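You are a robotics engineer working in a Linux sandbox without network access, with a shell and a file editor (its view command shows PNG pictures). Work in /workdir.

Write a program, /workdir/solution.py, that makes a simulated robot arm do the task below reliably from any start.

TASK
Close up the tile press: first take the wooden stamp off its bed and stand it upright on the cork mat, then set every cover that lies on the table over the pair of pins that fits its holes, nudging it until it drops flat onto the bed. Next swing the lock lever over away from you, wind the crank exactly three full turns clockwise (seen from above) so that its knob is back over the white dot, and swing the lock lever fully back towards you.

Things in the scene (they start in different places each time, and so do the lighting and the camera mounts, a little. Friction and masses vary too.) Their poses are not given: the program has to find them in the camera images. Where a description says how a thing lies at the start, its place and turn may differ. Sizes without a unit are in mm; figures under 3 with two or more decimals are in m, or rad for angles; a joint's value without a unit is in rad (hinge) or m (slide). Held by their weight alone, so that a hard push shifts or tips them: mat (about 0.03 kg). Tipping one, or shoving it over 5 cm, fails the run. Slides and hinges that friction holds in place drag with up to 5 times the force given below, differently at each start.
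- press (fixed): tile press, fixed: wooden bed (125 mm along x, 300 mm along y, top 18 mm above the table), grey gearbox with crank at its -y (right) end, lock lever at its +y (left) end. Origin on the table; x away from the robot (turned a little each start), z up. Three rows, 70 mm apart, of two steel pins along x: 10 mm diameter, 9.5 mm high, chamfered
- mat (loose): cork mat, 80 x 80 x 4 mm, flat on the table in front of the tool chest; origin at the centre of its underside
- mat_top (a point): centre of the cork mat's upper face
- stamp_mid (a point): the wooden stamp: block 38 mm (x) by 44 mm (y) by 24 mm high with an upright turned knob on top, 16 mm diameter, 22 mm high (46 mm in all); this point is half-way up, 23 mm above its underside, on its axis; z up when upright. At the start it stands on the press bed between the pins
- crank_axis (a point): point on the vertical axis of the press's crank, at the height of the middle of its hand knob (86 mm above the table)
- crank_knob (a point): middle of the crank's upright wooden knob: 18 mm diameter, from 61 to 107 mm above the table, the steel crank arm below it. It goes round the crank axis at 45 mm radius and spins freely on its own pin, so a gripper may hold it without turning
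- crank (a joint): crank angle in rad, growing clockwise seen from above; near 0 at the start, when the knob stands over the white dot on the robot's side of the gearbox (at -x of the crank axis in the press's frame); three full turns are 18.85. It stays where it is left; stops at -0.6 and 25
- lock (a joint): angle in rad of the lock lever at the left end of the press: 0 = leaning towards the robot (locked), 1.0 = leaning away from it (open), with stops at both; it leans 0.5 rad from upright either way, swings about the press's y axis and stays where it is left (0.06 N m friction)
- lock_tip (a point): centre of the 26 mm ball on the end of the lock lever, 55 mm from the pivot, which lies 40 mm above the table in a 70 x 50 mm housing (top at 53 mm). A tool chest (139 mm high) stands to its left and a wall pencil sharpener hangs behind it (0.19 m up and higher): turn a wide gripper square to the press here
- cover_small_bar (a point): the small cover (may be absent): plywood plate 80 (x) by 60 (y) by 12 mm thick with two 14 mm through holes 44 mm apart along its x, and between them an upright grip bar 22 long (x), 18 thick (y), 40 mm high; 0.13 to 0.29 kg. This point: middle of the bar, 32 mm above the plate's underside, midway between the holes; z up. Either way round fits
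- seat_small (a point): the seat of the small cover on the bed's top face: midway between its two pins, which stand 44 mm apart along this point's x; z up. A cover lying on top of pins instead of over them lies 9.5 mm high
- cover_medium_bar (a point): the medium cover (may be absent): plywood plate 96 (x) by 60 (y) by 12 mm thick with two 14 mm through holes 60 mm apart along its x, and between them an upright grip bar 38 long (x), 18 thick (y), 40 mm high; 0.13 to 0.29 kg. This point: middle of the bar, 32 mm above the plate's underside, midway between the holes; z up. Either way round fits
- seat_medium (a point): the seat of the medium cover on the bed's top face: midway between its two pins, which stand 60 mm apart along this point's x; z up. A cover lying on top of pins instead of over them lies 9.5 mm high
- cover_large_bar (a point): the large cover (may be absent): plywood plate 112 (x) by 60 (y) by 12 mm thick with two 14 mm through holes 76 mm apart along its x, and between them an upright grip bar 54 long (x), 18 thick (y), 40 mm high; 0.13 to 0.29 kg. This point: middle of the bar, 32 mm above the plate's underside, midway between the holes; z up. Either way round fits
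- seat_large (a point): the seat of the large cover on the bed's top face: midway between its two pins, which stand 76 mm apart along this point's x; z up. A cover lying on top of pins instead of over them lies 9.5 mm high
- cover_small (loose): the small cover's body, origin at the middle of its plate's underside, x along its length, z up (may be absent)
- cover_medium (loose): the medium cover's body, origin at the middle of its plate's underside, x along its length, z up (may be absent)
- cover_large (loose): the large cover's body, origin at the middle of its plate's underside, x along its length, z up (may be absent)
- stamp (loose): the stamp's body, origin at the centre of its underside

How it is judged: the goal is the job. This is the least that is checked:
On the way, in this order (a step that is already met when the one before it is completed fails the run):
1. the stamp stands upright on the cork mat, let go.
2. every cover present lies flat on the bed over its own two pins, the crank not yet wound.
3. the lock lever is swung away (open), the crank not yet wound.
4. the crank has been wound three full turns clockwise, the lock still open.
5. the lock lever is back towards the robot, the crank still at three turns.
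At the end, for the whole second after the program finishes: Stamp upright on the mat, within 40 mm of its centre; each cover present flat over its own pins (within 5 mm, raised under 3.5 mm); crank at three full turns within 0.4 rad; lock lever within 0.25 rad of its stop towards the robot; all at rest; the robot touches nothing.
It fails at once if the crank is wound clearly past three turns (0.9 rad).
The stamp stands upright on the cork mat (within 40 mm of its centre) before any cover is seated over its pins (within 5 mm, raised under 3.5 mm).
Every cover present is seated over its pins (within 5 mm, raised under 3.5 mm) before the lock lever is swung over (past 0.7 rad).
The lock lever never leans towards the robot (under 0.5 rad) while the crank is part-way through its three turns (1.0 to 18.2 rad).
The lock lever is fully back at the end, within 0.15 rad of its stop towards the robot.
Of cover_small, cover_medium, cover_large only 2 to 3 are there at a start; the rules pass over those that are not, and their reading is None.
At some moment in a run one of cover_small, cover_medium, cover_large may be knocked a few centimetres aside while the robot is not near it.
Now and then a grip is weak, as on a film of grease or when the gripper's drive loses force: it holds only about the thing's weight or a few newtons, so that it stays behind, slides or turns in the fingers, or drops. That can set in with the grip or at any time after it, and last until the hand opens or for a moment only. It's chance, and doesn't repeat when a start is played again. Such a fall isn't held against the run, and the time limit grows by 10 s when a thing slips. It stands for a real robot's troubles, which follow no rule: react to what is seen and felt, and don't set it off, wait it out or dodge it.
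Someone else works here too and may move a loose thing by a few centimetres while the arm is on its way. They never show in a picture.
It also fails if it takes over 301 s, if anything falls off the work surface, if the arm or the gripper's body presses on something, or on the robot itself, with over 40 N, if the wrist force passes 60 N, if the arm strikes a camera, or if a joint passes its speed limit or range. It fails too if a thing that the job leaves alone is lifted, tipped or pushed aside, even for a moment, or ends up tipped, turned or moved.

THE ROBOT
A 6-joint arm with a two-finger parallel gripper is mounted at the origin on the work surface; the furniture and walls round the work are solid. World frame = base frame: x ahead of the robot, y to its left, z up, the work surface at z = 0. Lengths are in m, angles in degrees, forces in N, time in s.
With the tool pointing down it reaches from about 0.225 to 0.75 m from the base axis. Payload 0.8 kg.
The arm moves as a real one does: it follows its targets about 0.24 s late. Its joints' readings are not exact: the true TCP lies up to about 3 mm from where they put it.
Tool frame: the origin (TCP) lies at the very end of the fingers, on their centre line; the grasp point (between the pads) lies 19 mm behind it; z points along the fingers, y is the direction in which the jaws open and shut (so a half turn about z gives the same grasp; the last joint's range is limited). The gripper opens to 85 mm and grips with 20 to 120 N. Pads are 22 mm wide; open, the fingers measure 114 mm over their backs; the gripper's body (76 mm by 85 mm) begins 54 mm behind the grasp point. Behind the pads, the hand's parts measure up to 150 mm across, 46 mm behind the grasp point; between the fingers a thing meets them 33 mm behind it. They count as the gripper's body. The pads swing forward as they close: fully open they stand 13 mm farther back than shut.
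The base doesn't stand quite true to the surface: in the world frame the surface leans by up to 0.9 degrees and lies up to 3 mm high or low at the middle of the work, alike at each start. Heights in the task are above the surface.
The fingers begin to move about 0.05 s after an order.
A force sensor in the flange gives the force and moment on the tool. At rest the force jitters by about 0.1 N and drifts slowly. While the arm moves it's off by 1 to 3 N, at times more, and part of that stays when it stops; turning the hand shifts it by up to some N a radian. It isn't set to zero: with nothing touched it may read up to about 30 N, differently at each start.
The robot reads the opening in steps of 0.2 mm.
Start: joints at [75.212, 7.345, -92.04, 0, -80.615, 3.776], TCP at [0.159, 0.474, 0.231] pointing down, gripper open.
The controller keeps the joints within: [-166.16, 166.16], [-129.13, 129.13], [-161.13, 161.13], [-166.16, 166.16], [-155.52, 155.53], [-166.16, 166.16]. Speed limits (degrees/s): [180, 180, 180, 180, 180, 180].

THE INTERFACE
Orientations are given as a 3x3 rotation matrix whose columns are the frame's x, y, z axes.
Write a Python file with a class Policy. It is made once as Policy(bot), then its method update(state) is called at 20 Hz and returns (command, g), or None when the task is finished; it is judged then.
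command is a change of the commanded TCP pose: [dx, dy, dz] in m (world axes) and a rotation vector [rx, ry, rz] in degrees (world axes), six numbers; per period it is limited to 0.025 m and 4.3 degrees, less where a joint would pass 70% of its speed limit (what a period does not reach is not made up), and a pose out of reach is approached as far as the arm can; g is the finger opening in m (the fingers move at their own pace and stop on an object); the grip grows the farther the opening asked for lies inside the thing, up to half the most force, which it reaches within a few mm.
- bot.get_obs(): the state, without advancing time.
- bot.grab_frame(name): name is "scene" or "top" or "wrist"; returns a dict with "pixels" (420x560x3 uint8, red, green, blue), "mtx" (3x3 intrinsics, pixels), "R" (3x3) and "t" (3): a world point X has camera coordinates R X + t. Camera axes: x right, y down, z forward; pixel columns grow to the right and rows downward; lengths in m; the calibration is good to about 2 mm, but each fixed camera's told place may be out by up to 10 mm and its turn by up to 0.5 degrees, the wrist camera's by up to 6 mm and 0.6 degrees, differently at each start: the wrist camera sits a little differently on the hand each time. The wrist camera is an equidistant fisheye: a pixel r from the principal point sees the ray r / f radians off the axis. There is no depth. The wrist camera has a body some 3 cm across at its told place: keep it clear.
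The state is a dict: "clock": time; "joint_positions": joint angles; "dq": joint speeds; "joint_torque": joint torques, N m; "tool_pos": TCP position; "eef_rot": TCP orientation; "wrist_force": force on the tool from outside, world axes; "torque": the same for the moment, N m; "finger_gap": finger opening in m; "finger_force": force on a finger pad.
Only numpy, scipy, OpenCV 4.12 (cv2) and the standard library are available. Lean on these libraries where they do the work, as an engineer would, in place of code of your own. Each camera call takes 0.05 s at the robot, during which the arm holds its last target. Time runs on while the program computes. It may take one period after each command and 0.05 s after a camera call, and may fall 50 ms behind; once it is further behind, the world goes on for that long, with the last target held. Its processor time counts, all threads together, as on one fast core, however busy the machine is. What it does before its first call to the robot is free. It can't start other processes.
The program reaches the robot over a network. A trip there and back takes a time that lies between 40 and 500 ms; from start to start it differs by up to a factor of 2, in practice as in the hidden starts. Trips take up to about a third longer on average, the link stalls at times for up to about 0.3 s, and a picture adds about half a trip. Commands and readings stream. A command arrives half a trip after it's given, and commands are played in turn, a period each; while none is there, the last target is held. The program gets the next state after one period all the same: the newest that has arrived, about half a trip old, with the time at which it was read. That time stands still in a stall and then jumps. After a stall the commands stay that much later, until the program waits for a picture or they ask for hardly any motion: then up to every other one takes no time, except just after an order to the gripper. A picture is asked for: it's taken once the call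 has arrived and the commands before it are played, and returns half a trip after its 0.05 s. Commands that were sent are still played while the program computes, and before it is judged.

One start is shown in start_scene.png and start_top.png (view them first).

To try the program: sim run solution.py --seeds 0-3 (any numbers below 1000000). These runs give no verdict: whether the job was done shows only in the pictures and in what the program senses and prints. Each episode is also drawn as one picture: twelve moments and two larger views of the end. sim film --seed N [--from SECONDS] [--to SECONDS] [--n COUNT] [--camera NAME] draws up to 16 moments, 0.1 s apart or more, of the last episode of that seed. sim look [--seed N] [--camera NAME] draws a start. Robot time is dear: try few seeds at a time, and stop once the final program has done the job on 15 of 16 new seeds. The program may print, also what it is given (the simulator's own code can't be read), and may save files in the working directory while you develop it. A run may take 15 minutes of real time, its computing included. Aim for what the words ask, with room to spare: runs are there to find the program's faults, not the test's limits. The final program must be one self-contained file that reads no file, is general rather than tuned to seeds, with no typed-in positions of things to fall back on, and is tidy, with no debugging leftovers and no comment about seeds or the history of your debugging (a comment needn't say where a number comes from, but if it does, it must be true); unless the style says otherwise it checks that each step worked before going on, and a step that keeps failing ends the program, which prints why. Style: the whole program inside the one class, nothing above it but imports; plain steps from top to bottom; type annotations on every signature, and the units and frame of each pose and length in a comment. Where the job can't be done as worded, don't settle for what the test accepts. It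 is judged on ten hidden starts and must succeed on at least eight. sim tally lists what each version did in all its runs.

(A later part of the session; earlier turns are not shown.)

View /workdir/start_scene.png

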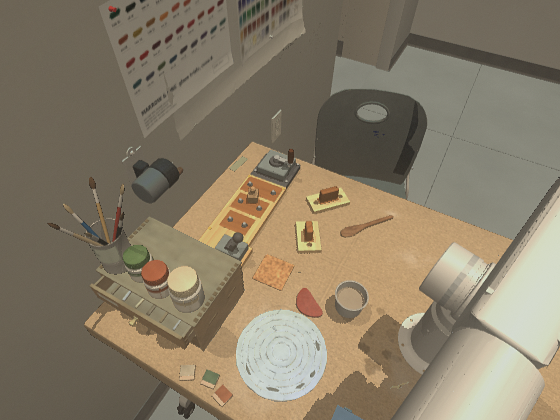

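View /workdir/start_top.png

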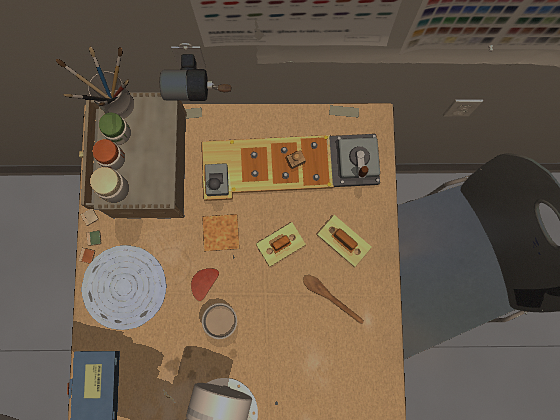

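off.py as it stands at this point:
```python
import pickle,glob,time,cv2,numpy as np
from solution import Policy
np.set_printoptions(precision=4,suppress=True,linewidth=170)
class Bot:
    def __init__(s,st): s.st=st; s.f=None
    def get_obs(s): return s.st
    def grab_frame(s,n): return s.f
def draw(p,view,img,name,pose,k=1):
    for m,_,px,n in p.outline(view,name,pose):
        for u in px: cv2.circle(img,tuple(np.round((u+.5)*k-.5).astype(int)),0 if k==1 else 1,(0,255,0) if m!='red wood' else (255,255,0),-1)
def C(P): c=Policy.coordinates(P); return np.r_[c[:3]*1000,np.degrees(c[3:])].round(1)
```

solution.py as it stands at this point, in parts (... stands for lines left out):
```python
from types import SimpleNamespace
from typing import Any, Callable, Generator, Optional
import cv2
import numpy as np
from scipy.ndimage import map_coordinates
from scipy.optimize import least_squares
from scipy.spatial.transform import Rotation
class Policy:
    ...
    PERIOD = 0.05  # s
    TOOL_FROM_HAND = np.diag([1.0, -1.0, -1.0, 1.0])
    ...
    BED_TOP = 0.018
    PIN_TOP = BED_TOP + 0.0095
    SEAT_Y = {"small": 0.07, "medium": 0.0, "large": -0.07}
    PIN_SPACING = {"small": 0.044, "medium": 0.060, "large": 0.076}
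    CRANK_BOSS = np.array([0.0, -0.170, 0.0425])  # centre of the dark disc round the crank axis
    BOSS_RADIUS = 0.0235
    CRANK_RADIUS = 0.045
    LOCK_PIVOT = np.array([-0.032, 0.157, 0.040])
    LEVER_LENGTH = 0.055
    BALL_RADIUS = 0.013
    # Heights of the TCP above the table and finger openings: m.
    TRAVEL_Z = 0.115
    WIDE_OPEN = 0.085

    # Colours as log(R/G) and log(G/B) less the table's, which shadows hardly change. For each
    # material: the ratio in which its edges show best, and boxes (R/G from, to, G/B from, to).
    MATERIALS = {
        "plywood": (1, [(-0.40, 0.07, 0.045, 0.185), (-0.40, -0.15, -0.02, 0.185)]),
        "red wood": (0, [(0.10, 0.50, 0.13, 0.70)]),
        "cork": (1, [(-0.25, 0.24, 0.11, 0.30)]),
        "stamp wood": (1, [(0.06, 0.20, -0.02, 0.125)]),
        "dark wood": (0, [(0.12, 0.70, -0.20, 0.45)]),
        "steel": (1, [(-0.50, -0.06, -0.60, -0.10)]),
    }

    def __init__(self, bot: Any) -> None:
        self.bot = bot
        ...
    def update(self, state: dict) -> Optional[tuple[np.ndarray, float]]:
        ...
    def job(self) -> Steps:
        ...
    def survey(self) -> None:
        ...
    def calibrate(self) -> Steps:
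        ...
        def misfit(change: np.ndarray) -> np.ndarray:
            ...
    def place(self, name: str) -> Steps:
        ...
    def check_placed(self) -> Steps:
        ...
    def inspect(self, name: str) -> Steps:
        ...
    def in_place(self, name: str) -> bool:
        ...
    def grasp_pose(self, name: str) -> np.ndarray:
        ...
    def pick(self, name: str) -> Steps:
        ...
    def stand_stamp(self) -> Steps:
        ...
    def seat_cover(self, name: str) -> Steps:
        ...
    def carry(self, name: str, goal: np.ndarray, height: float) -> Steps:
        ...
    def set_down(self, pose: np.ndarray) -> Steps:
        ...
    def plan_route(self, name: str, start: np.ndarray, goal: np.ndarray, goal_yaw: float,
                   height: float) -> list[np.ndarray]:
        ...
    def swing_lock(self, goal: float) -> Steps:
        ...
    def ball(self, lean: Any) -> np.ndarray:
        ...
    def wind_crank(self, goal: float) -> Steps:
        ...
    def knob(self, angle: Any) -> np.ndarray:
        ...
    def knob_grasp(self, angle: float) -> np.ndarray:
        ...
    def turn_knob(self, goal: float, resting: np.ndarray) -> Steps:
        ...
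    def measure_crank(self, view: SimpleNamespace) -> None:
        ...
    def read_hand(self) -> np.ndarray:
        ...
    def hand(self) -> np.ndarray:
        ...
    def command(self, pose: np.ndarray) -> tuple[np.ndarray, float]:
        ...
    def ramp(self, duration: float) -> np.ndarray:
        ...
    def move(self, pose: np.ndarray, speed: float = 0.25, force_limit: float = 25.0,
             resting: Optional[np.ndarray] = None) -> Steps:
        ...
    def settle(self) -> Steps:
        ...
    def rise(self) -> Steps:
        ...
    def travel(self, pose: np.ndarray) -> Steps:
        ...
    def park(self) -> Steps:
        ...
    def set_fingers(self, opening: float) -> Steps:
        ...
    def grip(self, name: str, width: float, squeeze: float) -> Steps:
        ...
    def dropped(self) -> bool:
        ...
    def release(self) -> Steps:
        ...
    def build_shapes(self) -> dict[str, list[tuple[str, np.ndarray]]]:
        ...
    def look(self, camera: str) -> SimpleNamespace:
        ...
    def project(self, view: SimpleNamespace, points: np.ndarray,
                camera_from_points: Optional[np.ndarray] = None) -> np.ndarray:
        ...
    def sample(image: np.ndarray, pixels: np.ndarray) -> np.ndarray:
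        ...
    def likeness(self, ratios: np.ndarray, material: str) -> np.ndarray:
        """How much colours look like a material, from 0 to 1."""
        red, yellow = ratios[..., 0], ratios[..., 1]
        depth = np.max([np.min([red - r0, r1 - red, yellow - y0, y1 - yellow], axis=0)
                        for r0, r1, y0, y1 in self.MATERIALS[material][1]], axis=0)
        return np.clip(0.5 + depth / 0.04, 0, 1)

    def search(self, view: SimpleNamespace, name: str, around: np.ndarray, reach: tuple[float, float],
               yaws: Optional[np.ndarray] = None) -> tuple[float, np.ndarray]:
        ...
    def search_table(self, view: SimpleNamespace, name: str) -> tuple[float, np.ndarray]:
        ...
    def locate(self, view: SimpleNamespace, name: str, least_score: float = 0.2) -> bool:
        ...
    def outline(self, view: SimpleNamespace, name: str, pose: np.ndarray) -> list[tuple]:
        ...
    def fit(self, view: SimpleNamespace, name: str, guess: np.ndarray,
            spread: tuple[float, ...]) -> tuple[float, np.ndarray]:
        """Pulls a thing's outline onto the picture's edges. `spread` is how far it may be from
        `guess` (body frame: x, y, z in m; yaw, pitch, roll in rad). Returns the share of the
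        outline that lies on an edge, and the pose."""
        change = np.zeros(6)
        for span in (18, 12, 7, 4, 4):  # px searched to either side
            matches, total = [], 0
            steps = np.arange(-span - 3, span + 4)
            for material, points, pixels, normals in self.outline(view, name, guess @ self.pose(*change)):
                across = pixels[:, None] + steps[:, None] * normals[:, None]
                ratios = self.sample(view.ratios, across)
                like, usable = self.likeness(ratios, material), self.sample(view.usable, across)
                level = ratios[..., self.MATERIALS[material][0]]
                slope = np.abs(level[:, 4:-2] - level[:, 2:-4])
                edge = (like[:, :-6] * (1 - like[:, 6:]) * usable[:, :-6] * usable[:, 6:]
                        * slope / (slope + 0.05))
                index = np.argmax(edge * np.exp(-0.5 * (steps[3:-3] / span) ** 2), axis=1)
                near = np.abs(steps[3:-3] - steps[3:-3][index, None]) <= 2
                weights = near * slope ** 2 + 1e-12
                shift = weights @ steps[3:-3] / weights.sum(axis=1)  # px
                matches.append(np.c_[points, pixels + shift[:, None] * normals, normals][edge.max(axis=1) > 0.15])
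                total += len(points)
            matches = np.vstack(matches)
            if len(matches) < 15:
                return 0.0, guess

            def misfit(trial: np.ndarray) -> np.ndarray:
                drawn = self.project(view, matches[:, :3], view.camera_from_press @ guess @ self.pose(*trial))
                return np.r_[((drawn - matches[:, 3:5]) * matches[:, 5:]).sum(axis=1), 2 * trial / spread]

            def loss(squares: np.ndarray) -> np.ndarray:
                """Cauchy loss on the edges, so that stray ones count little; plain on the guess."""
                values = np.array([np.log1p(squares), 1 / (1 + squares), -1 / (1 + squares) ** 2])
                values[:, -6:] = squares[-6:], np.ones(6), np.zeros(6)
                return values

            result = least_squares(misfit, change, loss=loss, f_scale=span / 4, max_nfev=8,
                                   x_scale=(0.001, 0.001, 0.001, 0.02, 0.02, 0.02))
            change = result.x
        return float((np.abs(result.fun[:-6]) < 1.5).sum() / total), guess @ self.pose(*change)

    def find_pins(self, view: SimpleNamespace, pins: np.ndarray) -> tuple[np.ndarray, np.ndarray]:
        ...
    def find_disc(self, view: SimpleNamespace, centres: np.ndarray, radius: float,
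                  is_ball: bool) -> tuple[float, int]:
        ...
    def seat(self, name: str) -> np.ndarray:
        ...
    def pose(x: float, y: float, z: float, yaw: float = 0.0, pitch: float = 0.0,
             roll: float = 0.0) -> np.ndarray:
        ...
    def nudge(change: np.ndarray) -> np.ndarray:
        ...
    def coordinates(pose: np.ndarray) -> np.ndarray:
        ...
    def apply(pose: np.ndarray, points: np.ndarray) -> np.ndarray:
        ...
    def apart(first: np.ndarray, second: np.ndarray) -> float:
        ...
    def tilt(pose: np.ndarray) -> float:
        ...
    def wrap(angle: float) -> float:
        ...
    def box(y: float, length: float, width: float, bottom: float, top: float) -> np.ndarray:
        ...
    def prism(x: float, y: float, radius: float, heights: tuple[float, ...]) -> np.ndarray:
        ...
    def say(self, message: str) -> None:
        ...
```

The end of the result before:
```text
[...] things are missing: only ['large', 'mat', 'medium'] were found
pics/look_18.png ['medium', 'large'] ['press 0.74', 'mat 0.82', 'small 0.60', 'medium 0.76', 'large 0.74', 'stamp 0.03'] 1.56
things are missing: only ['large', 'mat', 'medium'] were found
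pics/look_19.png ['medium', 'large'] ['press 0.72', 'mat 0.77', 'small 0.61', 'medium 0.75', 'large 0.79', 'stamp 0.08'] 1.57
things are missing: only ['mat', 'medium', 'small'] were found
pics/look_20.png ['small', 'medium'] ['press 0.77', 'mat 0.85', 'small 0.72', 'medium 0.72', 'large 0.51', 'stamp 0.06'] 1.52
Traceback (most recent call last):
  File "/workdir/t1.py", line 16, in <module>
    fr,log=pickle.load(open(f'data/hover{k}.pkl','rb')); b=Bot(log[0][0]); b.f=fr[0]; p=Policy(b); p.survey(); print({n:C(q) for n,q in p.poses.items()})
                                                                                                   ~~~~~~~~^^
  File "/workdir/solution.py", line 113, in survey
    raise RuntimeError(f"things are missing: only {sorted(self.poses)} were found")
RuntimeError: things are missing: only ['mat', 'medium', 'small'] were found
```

```bash
cd /workdir; cat > t2.py <<'E'
from off import *
fr,log=pickle.load(open('data/hover2.pkl','rb'))
fs=sorted(glob.glob('pics/look_*'),key=lambda s:int(s[10:-4])); fs=fs[:6]+fs[8:]
out=[]
for f in fs:
    b=Bot(log[0][0]); b.f=dict(fr[0]); b.f['pixels']=cv2.imread(f)[...,::-1].copy()
    p=Policy(b)
    try: p.survey()
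    except RuntimeError as e: pass
    v=p.look('top')
    def med(P,pts): return np.percentile(p.sample(v.ratios,p.project(v,p.apply(P,pts))),[10,50,90],axis=0).T.ravel().round(2)
    g=np.mgrid[-1:1:9j,-1:1:9j,0:1].reshape(3,-1).T
    n=p.covers[0]
    p.MATERIALS=dict(p.MATERIALS); p.MATERIALS['stamp wood']=(1,[(0.04,.2,-.08,.14)])
    s,P=p.search(v,'stamp',p.pose(0,0,.018),(.05,.1))
    print(f,p.table_colour['top'],'stamp',round(s,2),med(P,g*(.014,.016,0)+(0,0,.024)),'plate',med(p.poses[n],g*(.03,.003,0)+(0,.023,.012)),'bar',med(p.poses[n],g*(.006,.005,0)+(0,0,.05)))
    o=np.dstack([p.likeness(v.ratios,m) for m in('stamp wood','plywood','red wood')])
    out.append(cv2.resize((o[90:310,160:420]*255).astype(np.uint8),None,fx=1.2,fy=1.2))
cv2.imwrite('m.png',np.vstack([np.hstack(out[i:i+6]) for i in range(0,18,6)]))
E
python3 t2.py
```

View /workdir/m.png

```text
pics/look_1.png [0.204 0.292] stamp 0.32 [0.03 0.05 0.13 0.02 0.05 0.12] plate [0.03 0.03 0.03 0.1  0.11 0.11] bar [0.27 0.27 0.28 0.29 0.3  0.31]
pics/look_2.png [0.236 0.356] stamp 0.23 [0.03 0.04 0.13 0.02 0.05 0.16] plate [-0.01 -0.01 -0.01  0.14  0.15  0.15] bar [0.29 0.3  0.31 0.33 0.35 0.37]
pics/look_3.png [0.22  0.316] stamp 0.23 [0.03 0.04 0.13 0.02 0.04 0.11] plate [0.01 0.01 0.02 0.11 0.12 0.12] bar [0.24 0.25 0.25 0.35 0.36 0.37]
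pics/look_4.png [0.212 0.268] stamp 0.19 [0.03 0.05 0.24 0.03 0.06 0.33] plate [0.03 0.03 0.03 0.11 0.12 0.12] bar [0.24 0.24 0.25 0.31 0.32 0.33]
pics/look_5.png [0.212 0.316] stamp 0.24 [0.04 0.05 0.26 0.03 0.06 0.34] plate [-0.22 -0.21 -0.21  0.14  0.14  0.15] bar [0.26 0.27 0.27 0.33 0.34 0.35]
pics/look_6.png [0.244 0.348] stamp 0.22 [0.02 0.05 0.14 0.03 0.06 0.18] plate [-0.16 -0.13 -0.12  0.1   0.11  0.11] bar [0.26 0.26 0.28 0.39 0.4  0.42]
pics/look_9.png [0.204 0.268] stamp 0.34 [0.04 0.06 0.22 0.03 0.05 0.29] plate [-0.08 -0.06 -0.02  0.08  0.08  0.09] bar [0.21 0.22 0.22 0.27 0.28 0.29]
pics/look_10.png [0.212 0.292] stamp 0.23 [0.03 0.05 0.27 0.03 0.06 0.34] plate [-0.12 -0.11 -0.1   0.09  0.1   0.1 ] bar [0.26 0.27 0.27 0.3  0.32 0.34]
pics/look_11.png [0.26 0.38] stamp 0.21 [0.03 0.05 0.27 0.04 0.09 0.39] plate [-0.25 -0.23 -0.17  0.09  0.1   0.1 ] bar [0.26 0.27 0.27 0.35 0.38 0.39]
pics/look_12.png [0.212 0.308] stamp 0.27 [0.04 0.06 0.24 0.03 0.07 0.35] plate [-0.13 -0.08 -0.07  0.12  0.13  0.14] bar [0.26 0.26 0.27 0.38 0.39 0.41]
pics/look_13.png [0.236 0.316] stamp 0.25 [0.03 0.05 0.15 0.02 0.06 0.21] plate [0.02 0.03 0.03 0.09 0.09 0.09] bar [0.25 0.25 0.26 0.25 0.27 0.29]
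pics/look_14.png [0.212 0.284] stamp 0.32 [0.03 0.05 0.17 0.03 0.06 0.23] plate [0.01 0.01 0.02 0.13 0.13 0.14] bar [0.24 0.25 0.26 0.33 0.35 0.36]
pics/look_15.png [0.196 0.284] stamp 0.33 [0.04 0.06 0.25 0.04 0.07 0.31] plate [0.   0.   0.01 0.14 0.14 0.15] bar [0.27 0.28 0.29 0.31 0.32 0.33]
pics/look_16.png [0.196 0.284] stamp 0.3 [ 0.01  0.05  0.12 -0.02  0.05  0.12] plate [0.06 0.06 0.07 0.07 0.07 0.07] bar [0.23 0.24 0.24 0.27 0.29 0.3 ]
pics/look_17.png [0.228 0.308] stamp 0.31 [0.04 0.06 0.2  0.03 0.05 0.24] plate [0.01 0.02 0.02 0.08 0.09 0.1 ] bar [0.24 0.25 0.25 0.3  0.32 0.34]
pics/look_18.png [0.22  0.316] stamp 0.3 [0.03 0.05 0.12 0.03 0.05 0.14] plate [-0.13 -0.12 -0.11  0.1   0.1   0.1 ] bar [0.22 0.23 0.23 0.25 0.26 0.27]
pics/look_19.png [0.204 0.316] stamp 0.29 [0.03 0.05 0.17 0.02 0.05 0.2 ] plate [-0.    0.01  0.01  0.1   0.1   0.11] bar [0.28 0.29 0.29 0.32 0.34 0.36]
pics/look_20.png [0.26 0.38] stamp 0.32 [0.03 0.05 0.13 0.03 0.05 0.2 ] plate [-0.    0.01  0.01  0.09  0.1   0.1 ] bar [0.2  0.2  0.21 0.24 0.26 0.28]
```

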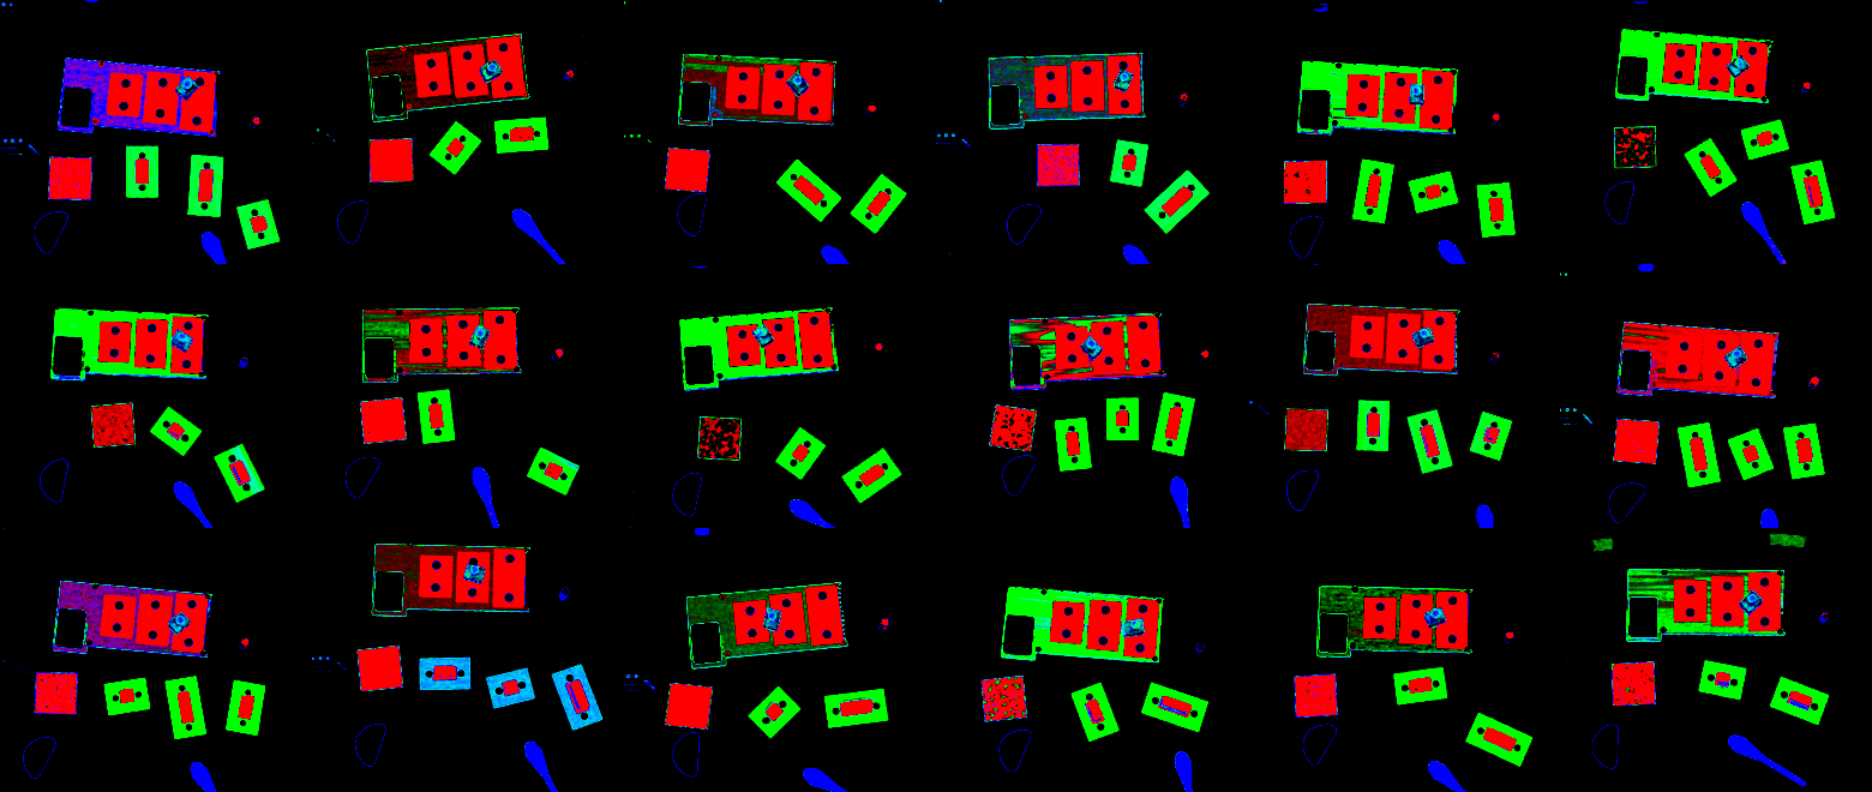

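```bash
cd /workdir; python3 - <<'E'
s=open('solution.py').read()
s=s.replace('(-0.40, 0.07, 0.045, 0.185), (-0.40, -0.15, -0.02, 0.185)','(-0.40, 0.10, 0.035, 0.185), (-0.40, -0.15, -0.02, 0.185)')
s=s.replace('[(0.06, 0.20, -0.02, 0.125)]','[(0.015, 0.16, -0.01, 0.11)]')
s=s.replace('(0.10, 0.50, 0.13, 0.70)','(0.12, 0.50, 0.09, 0.70)')
s=s.replace('0.5 + depth / 0.04','0.5 + depth / 0.025')
s=s.replace('''                edge = (like[:, :-6] * (1 - like[:, 6:]) * usable[:, :-6] * usable[:, 6:]
                        * slope / (slope + 0.05))
''','''                step = np.minimum(np.abs(level[:, 6:] - level[:, :-6]), 2 * slope)
                edge = (like[:, :-6] * (1 - 0.5 * like[:, 6:]) * usable[:, :-6] * usable[:, 6:]
                        * step / (step + 0.05))
''').replace("edge.max(axis=1) > 0.15","edge.max(axis=1) > 0.18")
open('solution.py','w').write(s)
E
python3 t1.py
```

View /workdir/m.png

```text
pics/look_1.png ['small', 'medium', 'large'] ['press 0.65', 'mat 0.83', 'small 0.82', 'medium 0.83', 'large 0.85', 'stamp 0.47'] 1.35
pics/look_2.png ['small', 'medium'] ['press 0.79', 'mat 0.90', 'small 0.86', 'medium 0.86', 'large 0.63', 'stamp 0.42'] 1.36
pics/look_3.png ['medium', 'large'] ['press 0.74', 'mat 0.81', 'small 0.65', 'medium 0.85', 'large 0.82', 'stamp 0.43'] 1.41
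pics/look_4.png ['small', 'large'] ['press 0.72', 'mat 0.78', 'small 0.81', 'medium 0.64', 'large 0.81', 'stamp 0.38'] 1.52
pics/look_5.png ['small', 'medium', 'large'] ['press 0.75', 'mat 0.84', 'small 0.84', 'medium 0.84', 'large 0.81', 'stamp 0.38'] 1.47
pics/look_6.png ['small', 'medium', 'large'] ['press 0.65', 'mat 0.80', 'small 0.77', 'medium 0.78', 'large 0.77', 'stamp 0.37'] 1.41
pics/look_9.png ['small', 'medium'] ['press 0.67', 'mat 0.83', 'small 0.76', 'medium 0.75', 'large 0.54', 'stamp 0.44'] 1.49
pics/look_10.png ['small', 'medium'] ['press 0.79', 'mat 0.87', 'small 0.82', 'medium 0.83', 'large 0.60', 'stamp 0.39'] 1.35
pics/look_11.png ['small', 'medium'] ['press 0.68', 'mat 0.83', 'small 0.78', 'medium 0.80', 'large 0.58', 'stamp 0.35'] 1.35
pics/look_12.png ['small', 'medium', 'large'] ['press 0.72', 'mat 0.81', 'small 0.83', 'medium 0.78', 'large 0.80', 'stamp 0.40'] 1.35
pics/look_13.png ['small', 'medium', 'large'] ['press 0.72', 'mat 0.82', 'small 0.76', 'medium 0.78', 'large 0.73', 'stamp 0.42'] 1.34
pics/look_14.png ['small', 'medium', 'large'] ['press 0.72', 'mat 0.84', 'small 0.84', 'medium 0.86', 'large 0.86', 'stamp 0.41'] 1.42
pics/look_15.png ['small', 'medium', 'large'] ['press 0.71', 'mat 0.76', 'small 0.82', 'medium 0.81', 'large 0.80', 'stamp 0.42'] 1.33
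pics/look_16.png ['small', 'medium', 'large'] ['press 0.79', 'mat 0.84', 'small 0.75', 'medium 0.77', 'large 0.77', 'stamp 0.44'] 1.43
pics/look_17.png ['small', 'large'] ['press 0.78', 'mat 0.87', 'small 0.81', 'medium 0.66', 'large 0.81', 'stamp 0.43'] 1.41
pics/look_18.png ['medium', 'large'] ['press 0.74', 'mat 0.82', 'small 0.63', 'medium 0.79', 'large 0.79', 'stamp 0.47'] 1.34
pics/look_19.png ['medium', 'large'] ['press 0.72', 'mat 0.77', 'small 0.64', 'medium 0.78', 'large 0.81', 'stamp 0.40'] 1.39
pics/look_20.png ['small', 'medium'] ['press 0.77', 'mat 0.85', 'small 0.75', 'medium 0.75', 'large 0.54', 'stamp 0.48'] 1.41
   0.0 s  found the press, the stamp, the mat and the covers ['small', 'medium']
{'mat': array([-154.,  160.,    0.,  -90.,    0.,    0.]), 'medium': array([-128.,  -86.,    0.,  -90.,    0.,    0.]), 'small': array([-142.,   38.,    0.,  -45.,    0.,    0.]), 'stamp': array([-10. , -40. ,  18. ,  37.5,   0. ,   0. ])}
5 medium [-133.9  -85.3   -4.8  -91.4   -1.6   -1.6] 0.15
5 small [-144.6   42.    -5.3  -44.5    1.5   -0.8] 0.15
5 stamp [-15.8 -42.8  16.6 -67.6  -1.2   0.3] 0.09
3 mat [-151.7  163.2   -0.1  -94.5   -0.     0. ] 0.11
3 medium [-132.1  -86.1   -3.6  -91.7   -0.4   -0.4] 0.13
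3 small [-142.9   40.8   -2.   -44.4   -0.    -1.6] 0.13
4 mat [-151.3  163.8   -0.1   -4.1   -0.    -0. ] 0.1
4 medium [-131.5  -84.    -1.7  -91.5   -0.7    0.1] 0.13
4 small [-142.5   43.    -4.3  -44.1    1.5    1.3] 0.13
6 small [-145.    42.    -4.6  -44.3    0.9   -0.3] 0.13
7 medium [-135.6  -86.6   -7.6  -92.7    2.    -1.4] 0.12
7 small [-146.5   41.3   -6.8  -44.7    1.7   -0.6] 0.13
7 stamp [-16.5 -42.2  16.9 -67.3  -0.5   0. ] 0.07
9 medium [-133.1  -82.4   -5.7  -92.     2.    -1.3] 0.15
[-0.0004 -0.1696] -0.07455022772585851
10 mat [-151.6  164.5   -0.1  -94.1   -0.    -0. ] 0.09
10 medium [-131.6  -84.    -1.8  -91.5    1.5   -0.2] 0.13
10 small [-142.5   45.7   -6.7  -43.8    1.7    0.9] 0.16
10 stamp [ -0.3 -35.   17.4 -66.4   0.3   0. ] 0.07
Traceback (most recent call last):
  File "/workdir/t1.py", line 23, in <module>
    if i in (9,10): p.measure_crank(v); print(p.crank_axis,p.crank_angle)
                    ~~~~~~~~~~~~~~~^^^
  File "/workdir/solution.py", line 460, in measure_crank
    raise RuntimeError("the crank's knob is not to be seen")
RuntimeError: the crank's knob is not to be seen
```

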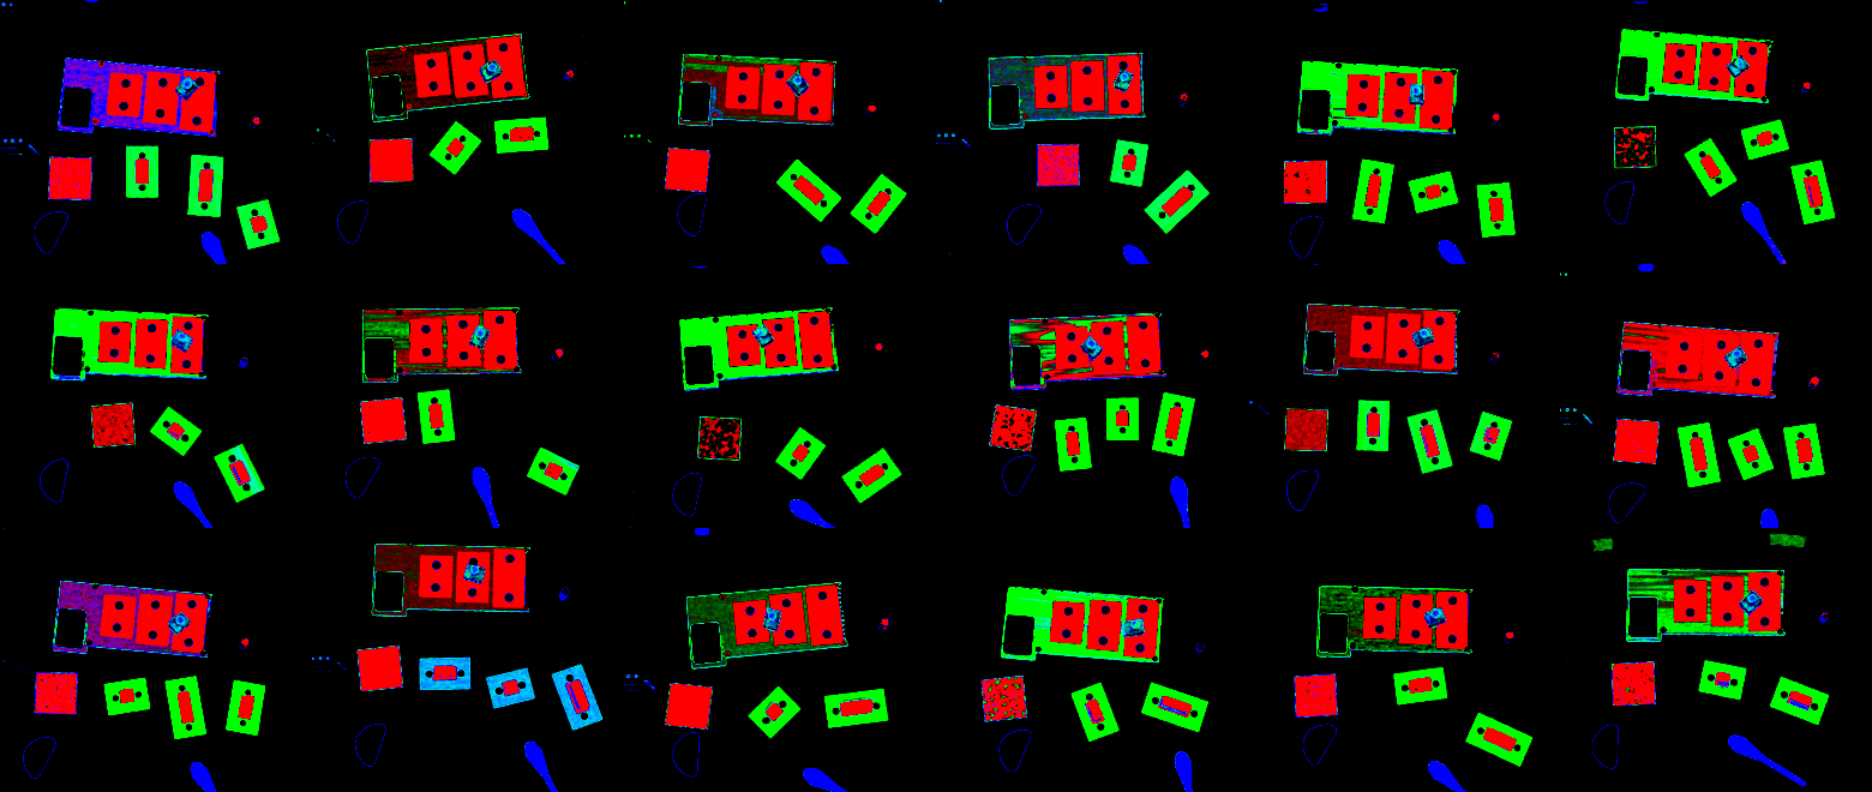

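```bash
cd /workdir; cat > t3.py <<'E'
from off import *
ims=[]
def crop(p,v,f,n,P,w=75):
    c=p.project(v,p.apply(P,np.array([0,0,.02]))); k=310/(2*w)*1.5
    full=cv2.resize(f['pixels'][...,::-1],None,fx=k,fy=k,interpolation=cv2.INTER_CUBIC); draw(p,v,full,n,P,k)
    ch=cv2.resize(np.clip(np.dstack([v.ratios[...,1]*900+80,v.ratios[...,1]*900+80,v.ratios[...,0]*500+100]),0,255).astype(np.uint8),None,fx=k,fy=k,interpolation=cv2.INTER_CUBIC); draw(p,v,ch,n,P,k)
    return np.hstack([cv2.getRectSubPix(i,(465,465),tuple(c*k)) for i in (full,ch)])
if __name__=='__main__':
  for k,x,L in ((2,np.array([-0.0039,0.001,0.0008,-0.0051,-0.0017,-0.0032,0.5607,-0.1546,0.0176,-0.0046,0.0138,0.0889]),((4,'medium'),(7,'small'),(6,'stamp'),(7,'stamp'))),(3,np.array([0.0001,-0.0034,0.0034,-0.0055,-0.0013,-0.0056,0.5502,-0.1437,0.0156,-0.0046,0.0157,-0.0845]),((14,'large'),(15,'small'),(15,'large'),(8,'stamp')))):
    fr,log=pickle.load(open(f'data/hover{k}.pkl','rb')); b=Bot(log[0][0]); b.f=fr[0]; p=Policy(b); p.survey()
    p.wrist_from_told=p.pose(*x[:3],*x[5:2:-1]); p.world_from_press=p.pose(*x[6:9],*x[11:8:-1])@p.pose(0,0,-.018)
    b.f=fr[5];p.look('wrist')
    for i,n in L:
        b.f=fr[i]; v=p.look('wrist'); print(p.locate(v,n),C(p.poses[n])); ims.append(crop(p,v,fr[i],n,p.poses[n],50 if n=='stamp' else 95))
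  cv2.imwrite('m.png',np.hstack([np.vstack(ims[:4]),np.vstack(ims[4:])]))
E
python3 t3.py
```

View /workdir/m.png

```text
   0.0 s  found the press, the stamp, the mat and the covers ['small', 'medium']
True [-131.5  -84.    -1.7  -91.5   -0.7    0.1]
True [-146.5   41.3   -6.8  -44.7    1.7   -0.6]
True [-15.9 -43.7  15.8 -69.2  -0.1   0.2]
True [-15.  -37.6  17.7  23.4   0.1   0. ]
   0.0 s  found the press, the stamp, the mat and the covers ['small', 'medium', 'large']
True [-178.8   40.6   -3.3   -5.9   -0.6    1.6]
True [-174.8  -70.7   -4.   -72.6    1.4   -0.1]
True [-178.9   42.3   -4.7   -5.8   -0.5   -0.4]
True [  9.1 -26.2  17.6 -89.8  -0.3   0.1]
```

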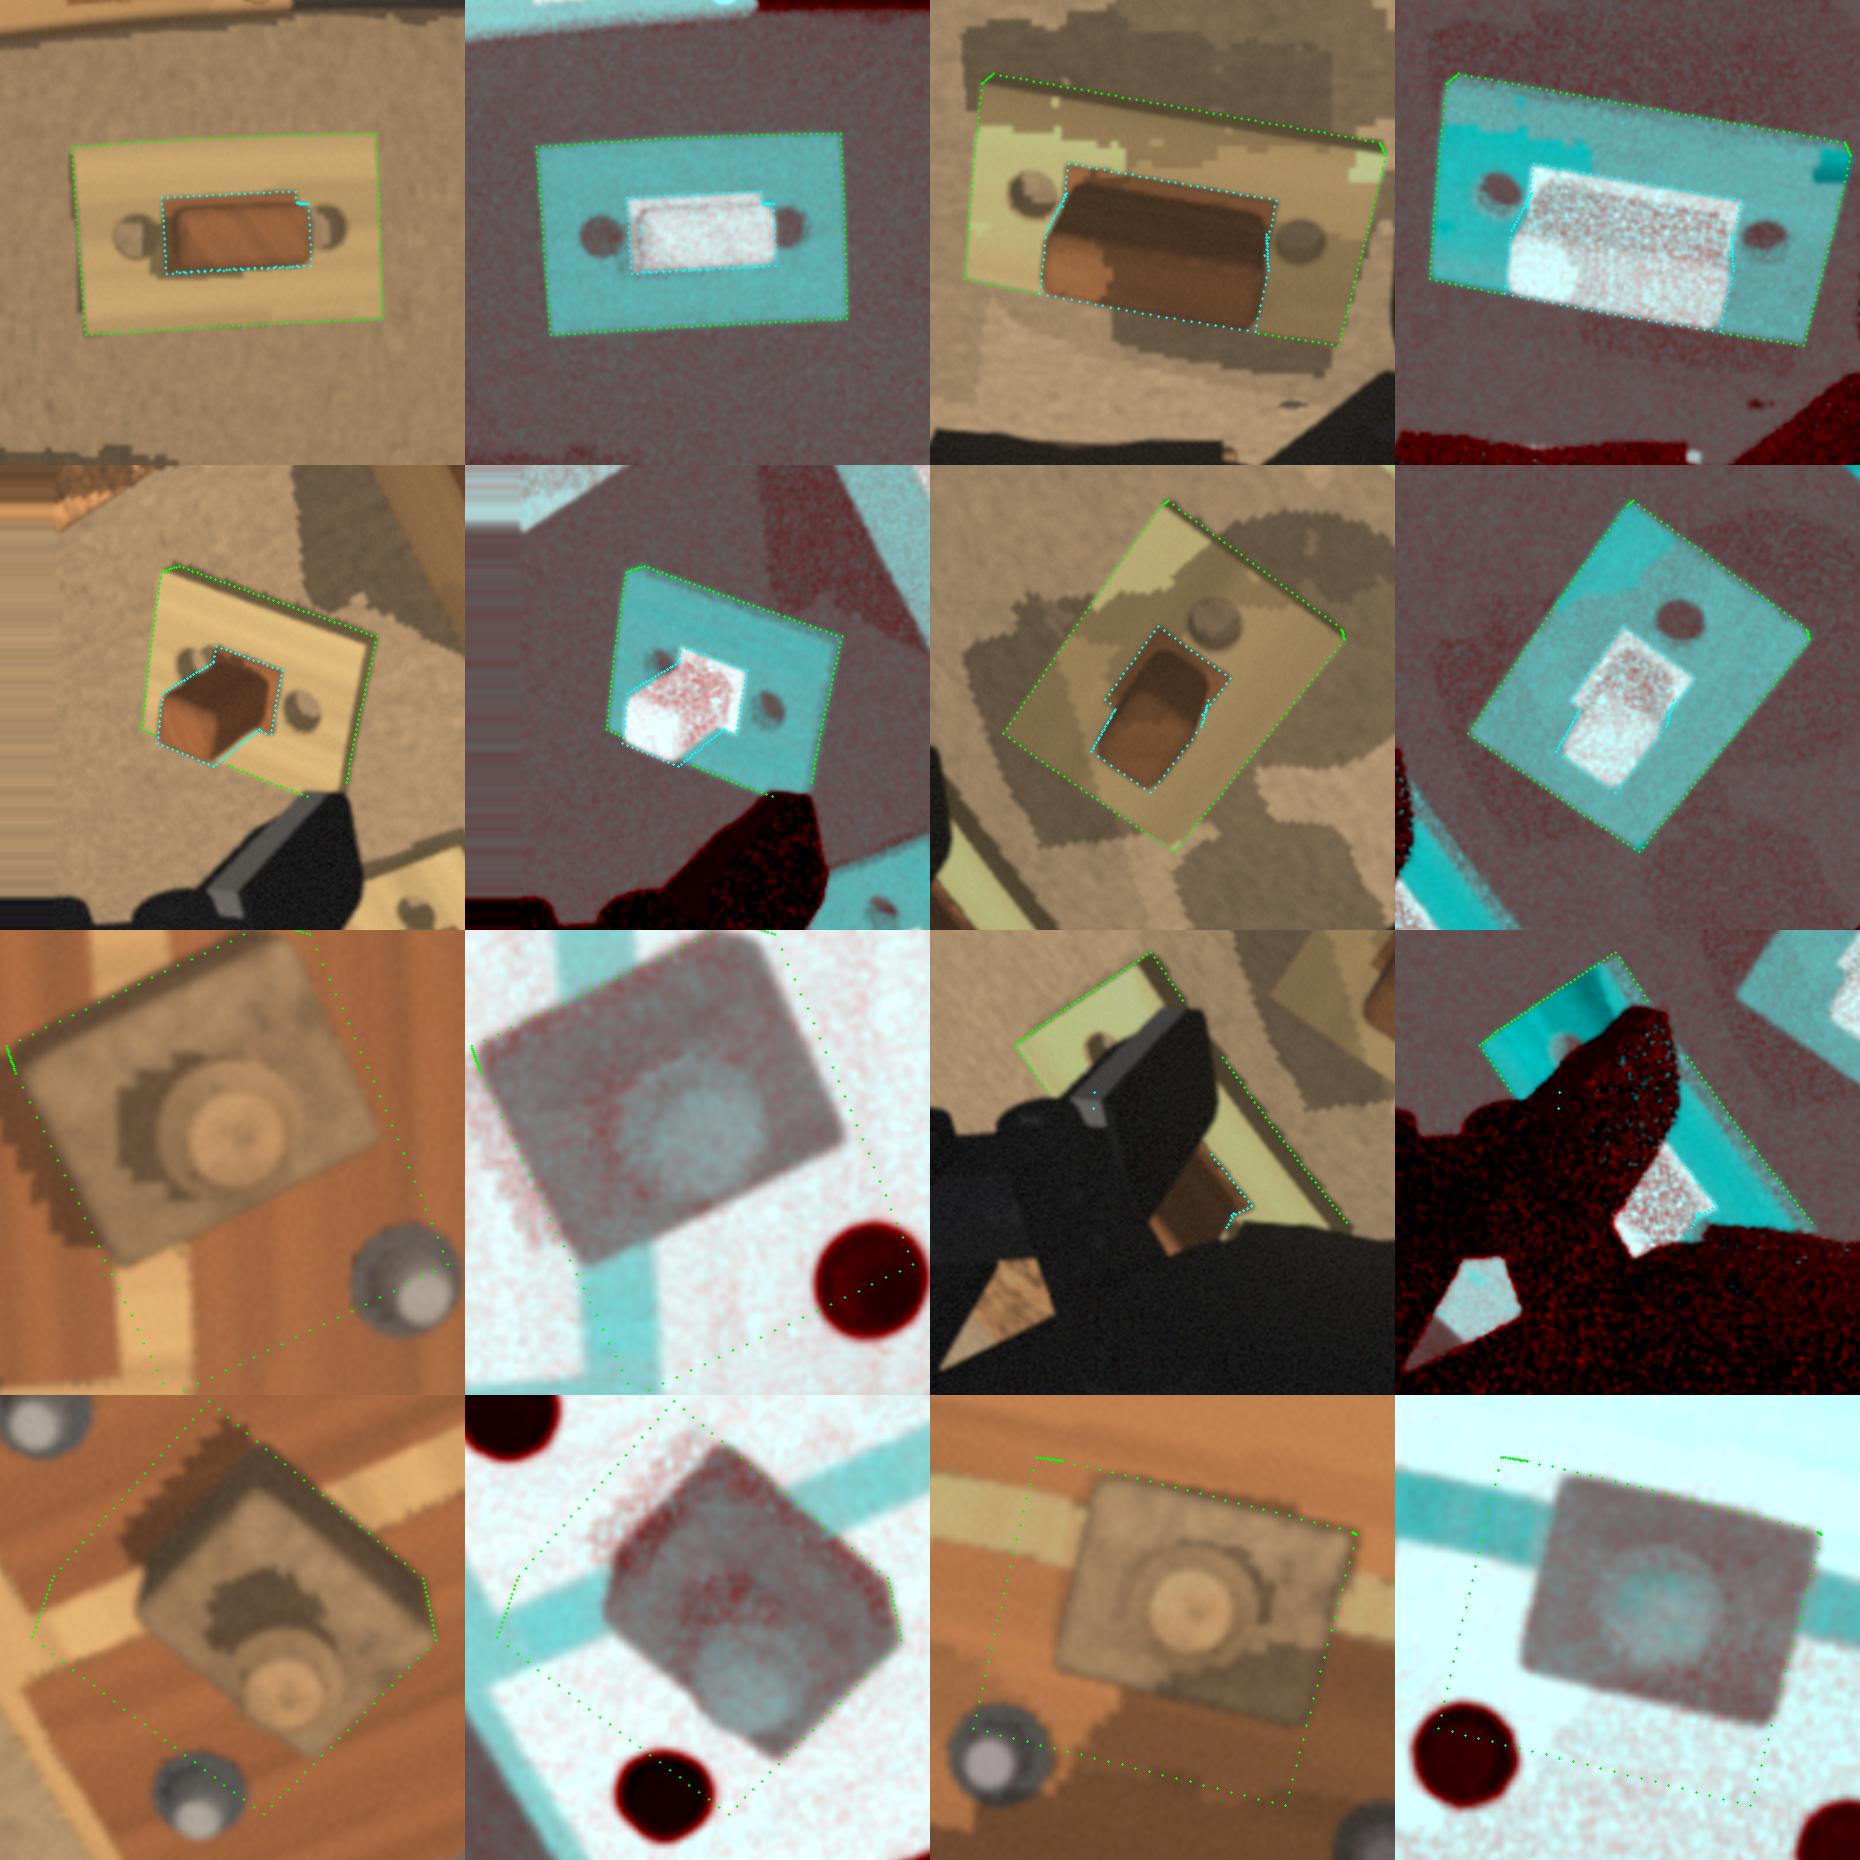

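```bash
cd /workdir; python3 - <<'E'
s=open('solution.py').read()
s=s.replace('''                matches.append(''','''                # Blur lets the brighter side's colour bleed over the edge.
                inner, outer = (self.sample(view.brightness, pixels + (shift[:, None] + side) * normals)
                                for side in (-2, 2))
                shift += 0.7 * np.clip(outer - inner, -1.2, 1.2)
                matches.append(''')
open('solution.py','w').write(s)
E
python3 t3.py; cat > t4.py <<'E'
from off import *
for k,x in ((2,np.array([-0.0039,0.001,0.0008,-0.0051,-0.0017,-0.0032,0.5607,-0.1546,0.0176,-0.0046,0.0138,0.0889])),(3,np.array([0.0001,-0.0034,0.0034,-0.0055,-0.0013,-0.0056,0.5502,-0.1437,0.0156,-0.0046,0.0157,-0.0845]))):
    fr,log=pickle.load(open(f'data/hover{k}.pkl','rb')); b=Bot(log[0][0]); b.f=fr[0]; p=Policy(b); p.survey()
    p.wrist_from_told=p.pose(*x[:3],*x[5:2:-1]); p.world_from_press=p.pose(*x[6:9],*x[11:8:-1])@p.pose(0,0,-.018)
    V=[]
    for i in (5,6,7,8,11): b.f=fr[i];V.append(p.look('wrist'))
    R=[]
    for L in (.032,.034,.036,.038):
      for W in (.026,.028,.03):
       for H in (.016,.02,.024):
        p.shapes['stamp'][0]=('stamp wood',p.box(0,L,W,0,H)); 
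        s,P=p.search(V[1],'stamp',p.poses['stamp'],(.03,.03)); r=[p.fit(v,'stamp',P,(.02,.02,.0002,.2,.001,.001)) for v in V]
        R.append((round(np.mean([q for q,_ in r]),2),L,W,H,round(s,2),np.std([C(q)[:2] for _,q in r],axis=0)))
    for r in sorted(R,key=lambda r:-r[0])[:5]: print(r)
E
python3 t4.py
```

```text
   0.0 s  found the press, the stamp, the mat and the covers ['small', 'medium']
True [-131.5  -84.    -2.   -91.5   -0.6    0.4]
True [-145.5   41.3   -5.8  -44.6    1.2   -0.4]
True [-15.9 -43.4  15.6 -70.1   0.1   0.2]
True [-14.8 -37.4  17.8  23.4  -0.   -0. ]
   0.0 s  found the press, the stamp, the mat and the covers ['small', 'medium', 'large']
True [-178.9   40.4   -3.2   -5.8   -0.5    1.3]
True [-174.7  -70.8   -4.1  -72.6    1.2    0.1]
True [-179.    41.9   -4.5   -5.8   -0.6   -0. ]
True [  9.1 -26.3  17.7 -90.1  -0.1   0.1]
   0.0 s  found the press, the stamp, the mat and the covers ['small', 'medium']
(np.float64(0.97), 0.036, 0.028, 0.02, 0.82, array([0.2135, 0.3187]))
(np.float64(0.95), 0.036, 0.026, 0.024, 0.81, array([0.196 , 0.2059]))
(np.float64(0.91), 0.034, 0.028, 0.024, 0.8, array([0.102 , 0.2993]))
(np.float64(0.89), 0.036, 0.028, 0.024, 0.75, array([0.08  , 0.1497]))
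(np.float64(0.88), 0.036, 0.028, 0.016, 0.86, array([0.3919, 0.5367]))
   0.0 s  found the press, the stamp, the mat and the covers ['small', 'medium', 'large']
(np.float64(0.95), 0.036, 0.028, 0.02, 0.74, array([0.1414, 0.2713]))
(np.float64(0.94), 0.036, 0.026, 0.024, 0.77, array([0.098 , 0.2482]))
(np.float64(0.93), 0.034, 0.028, 0.024, 0.77, array([0.2315, 0.2757]))
(np.float64(0.9), 0.034, 0.026, 0.024, 0.83, array([0.3033, 0.4604]))
(np.float64(0.9), 0.036, 0.028, 0.016, 0.81, array([0.3709, 0.3742]))
```

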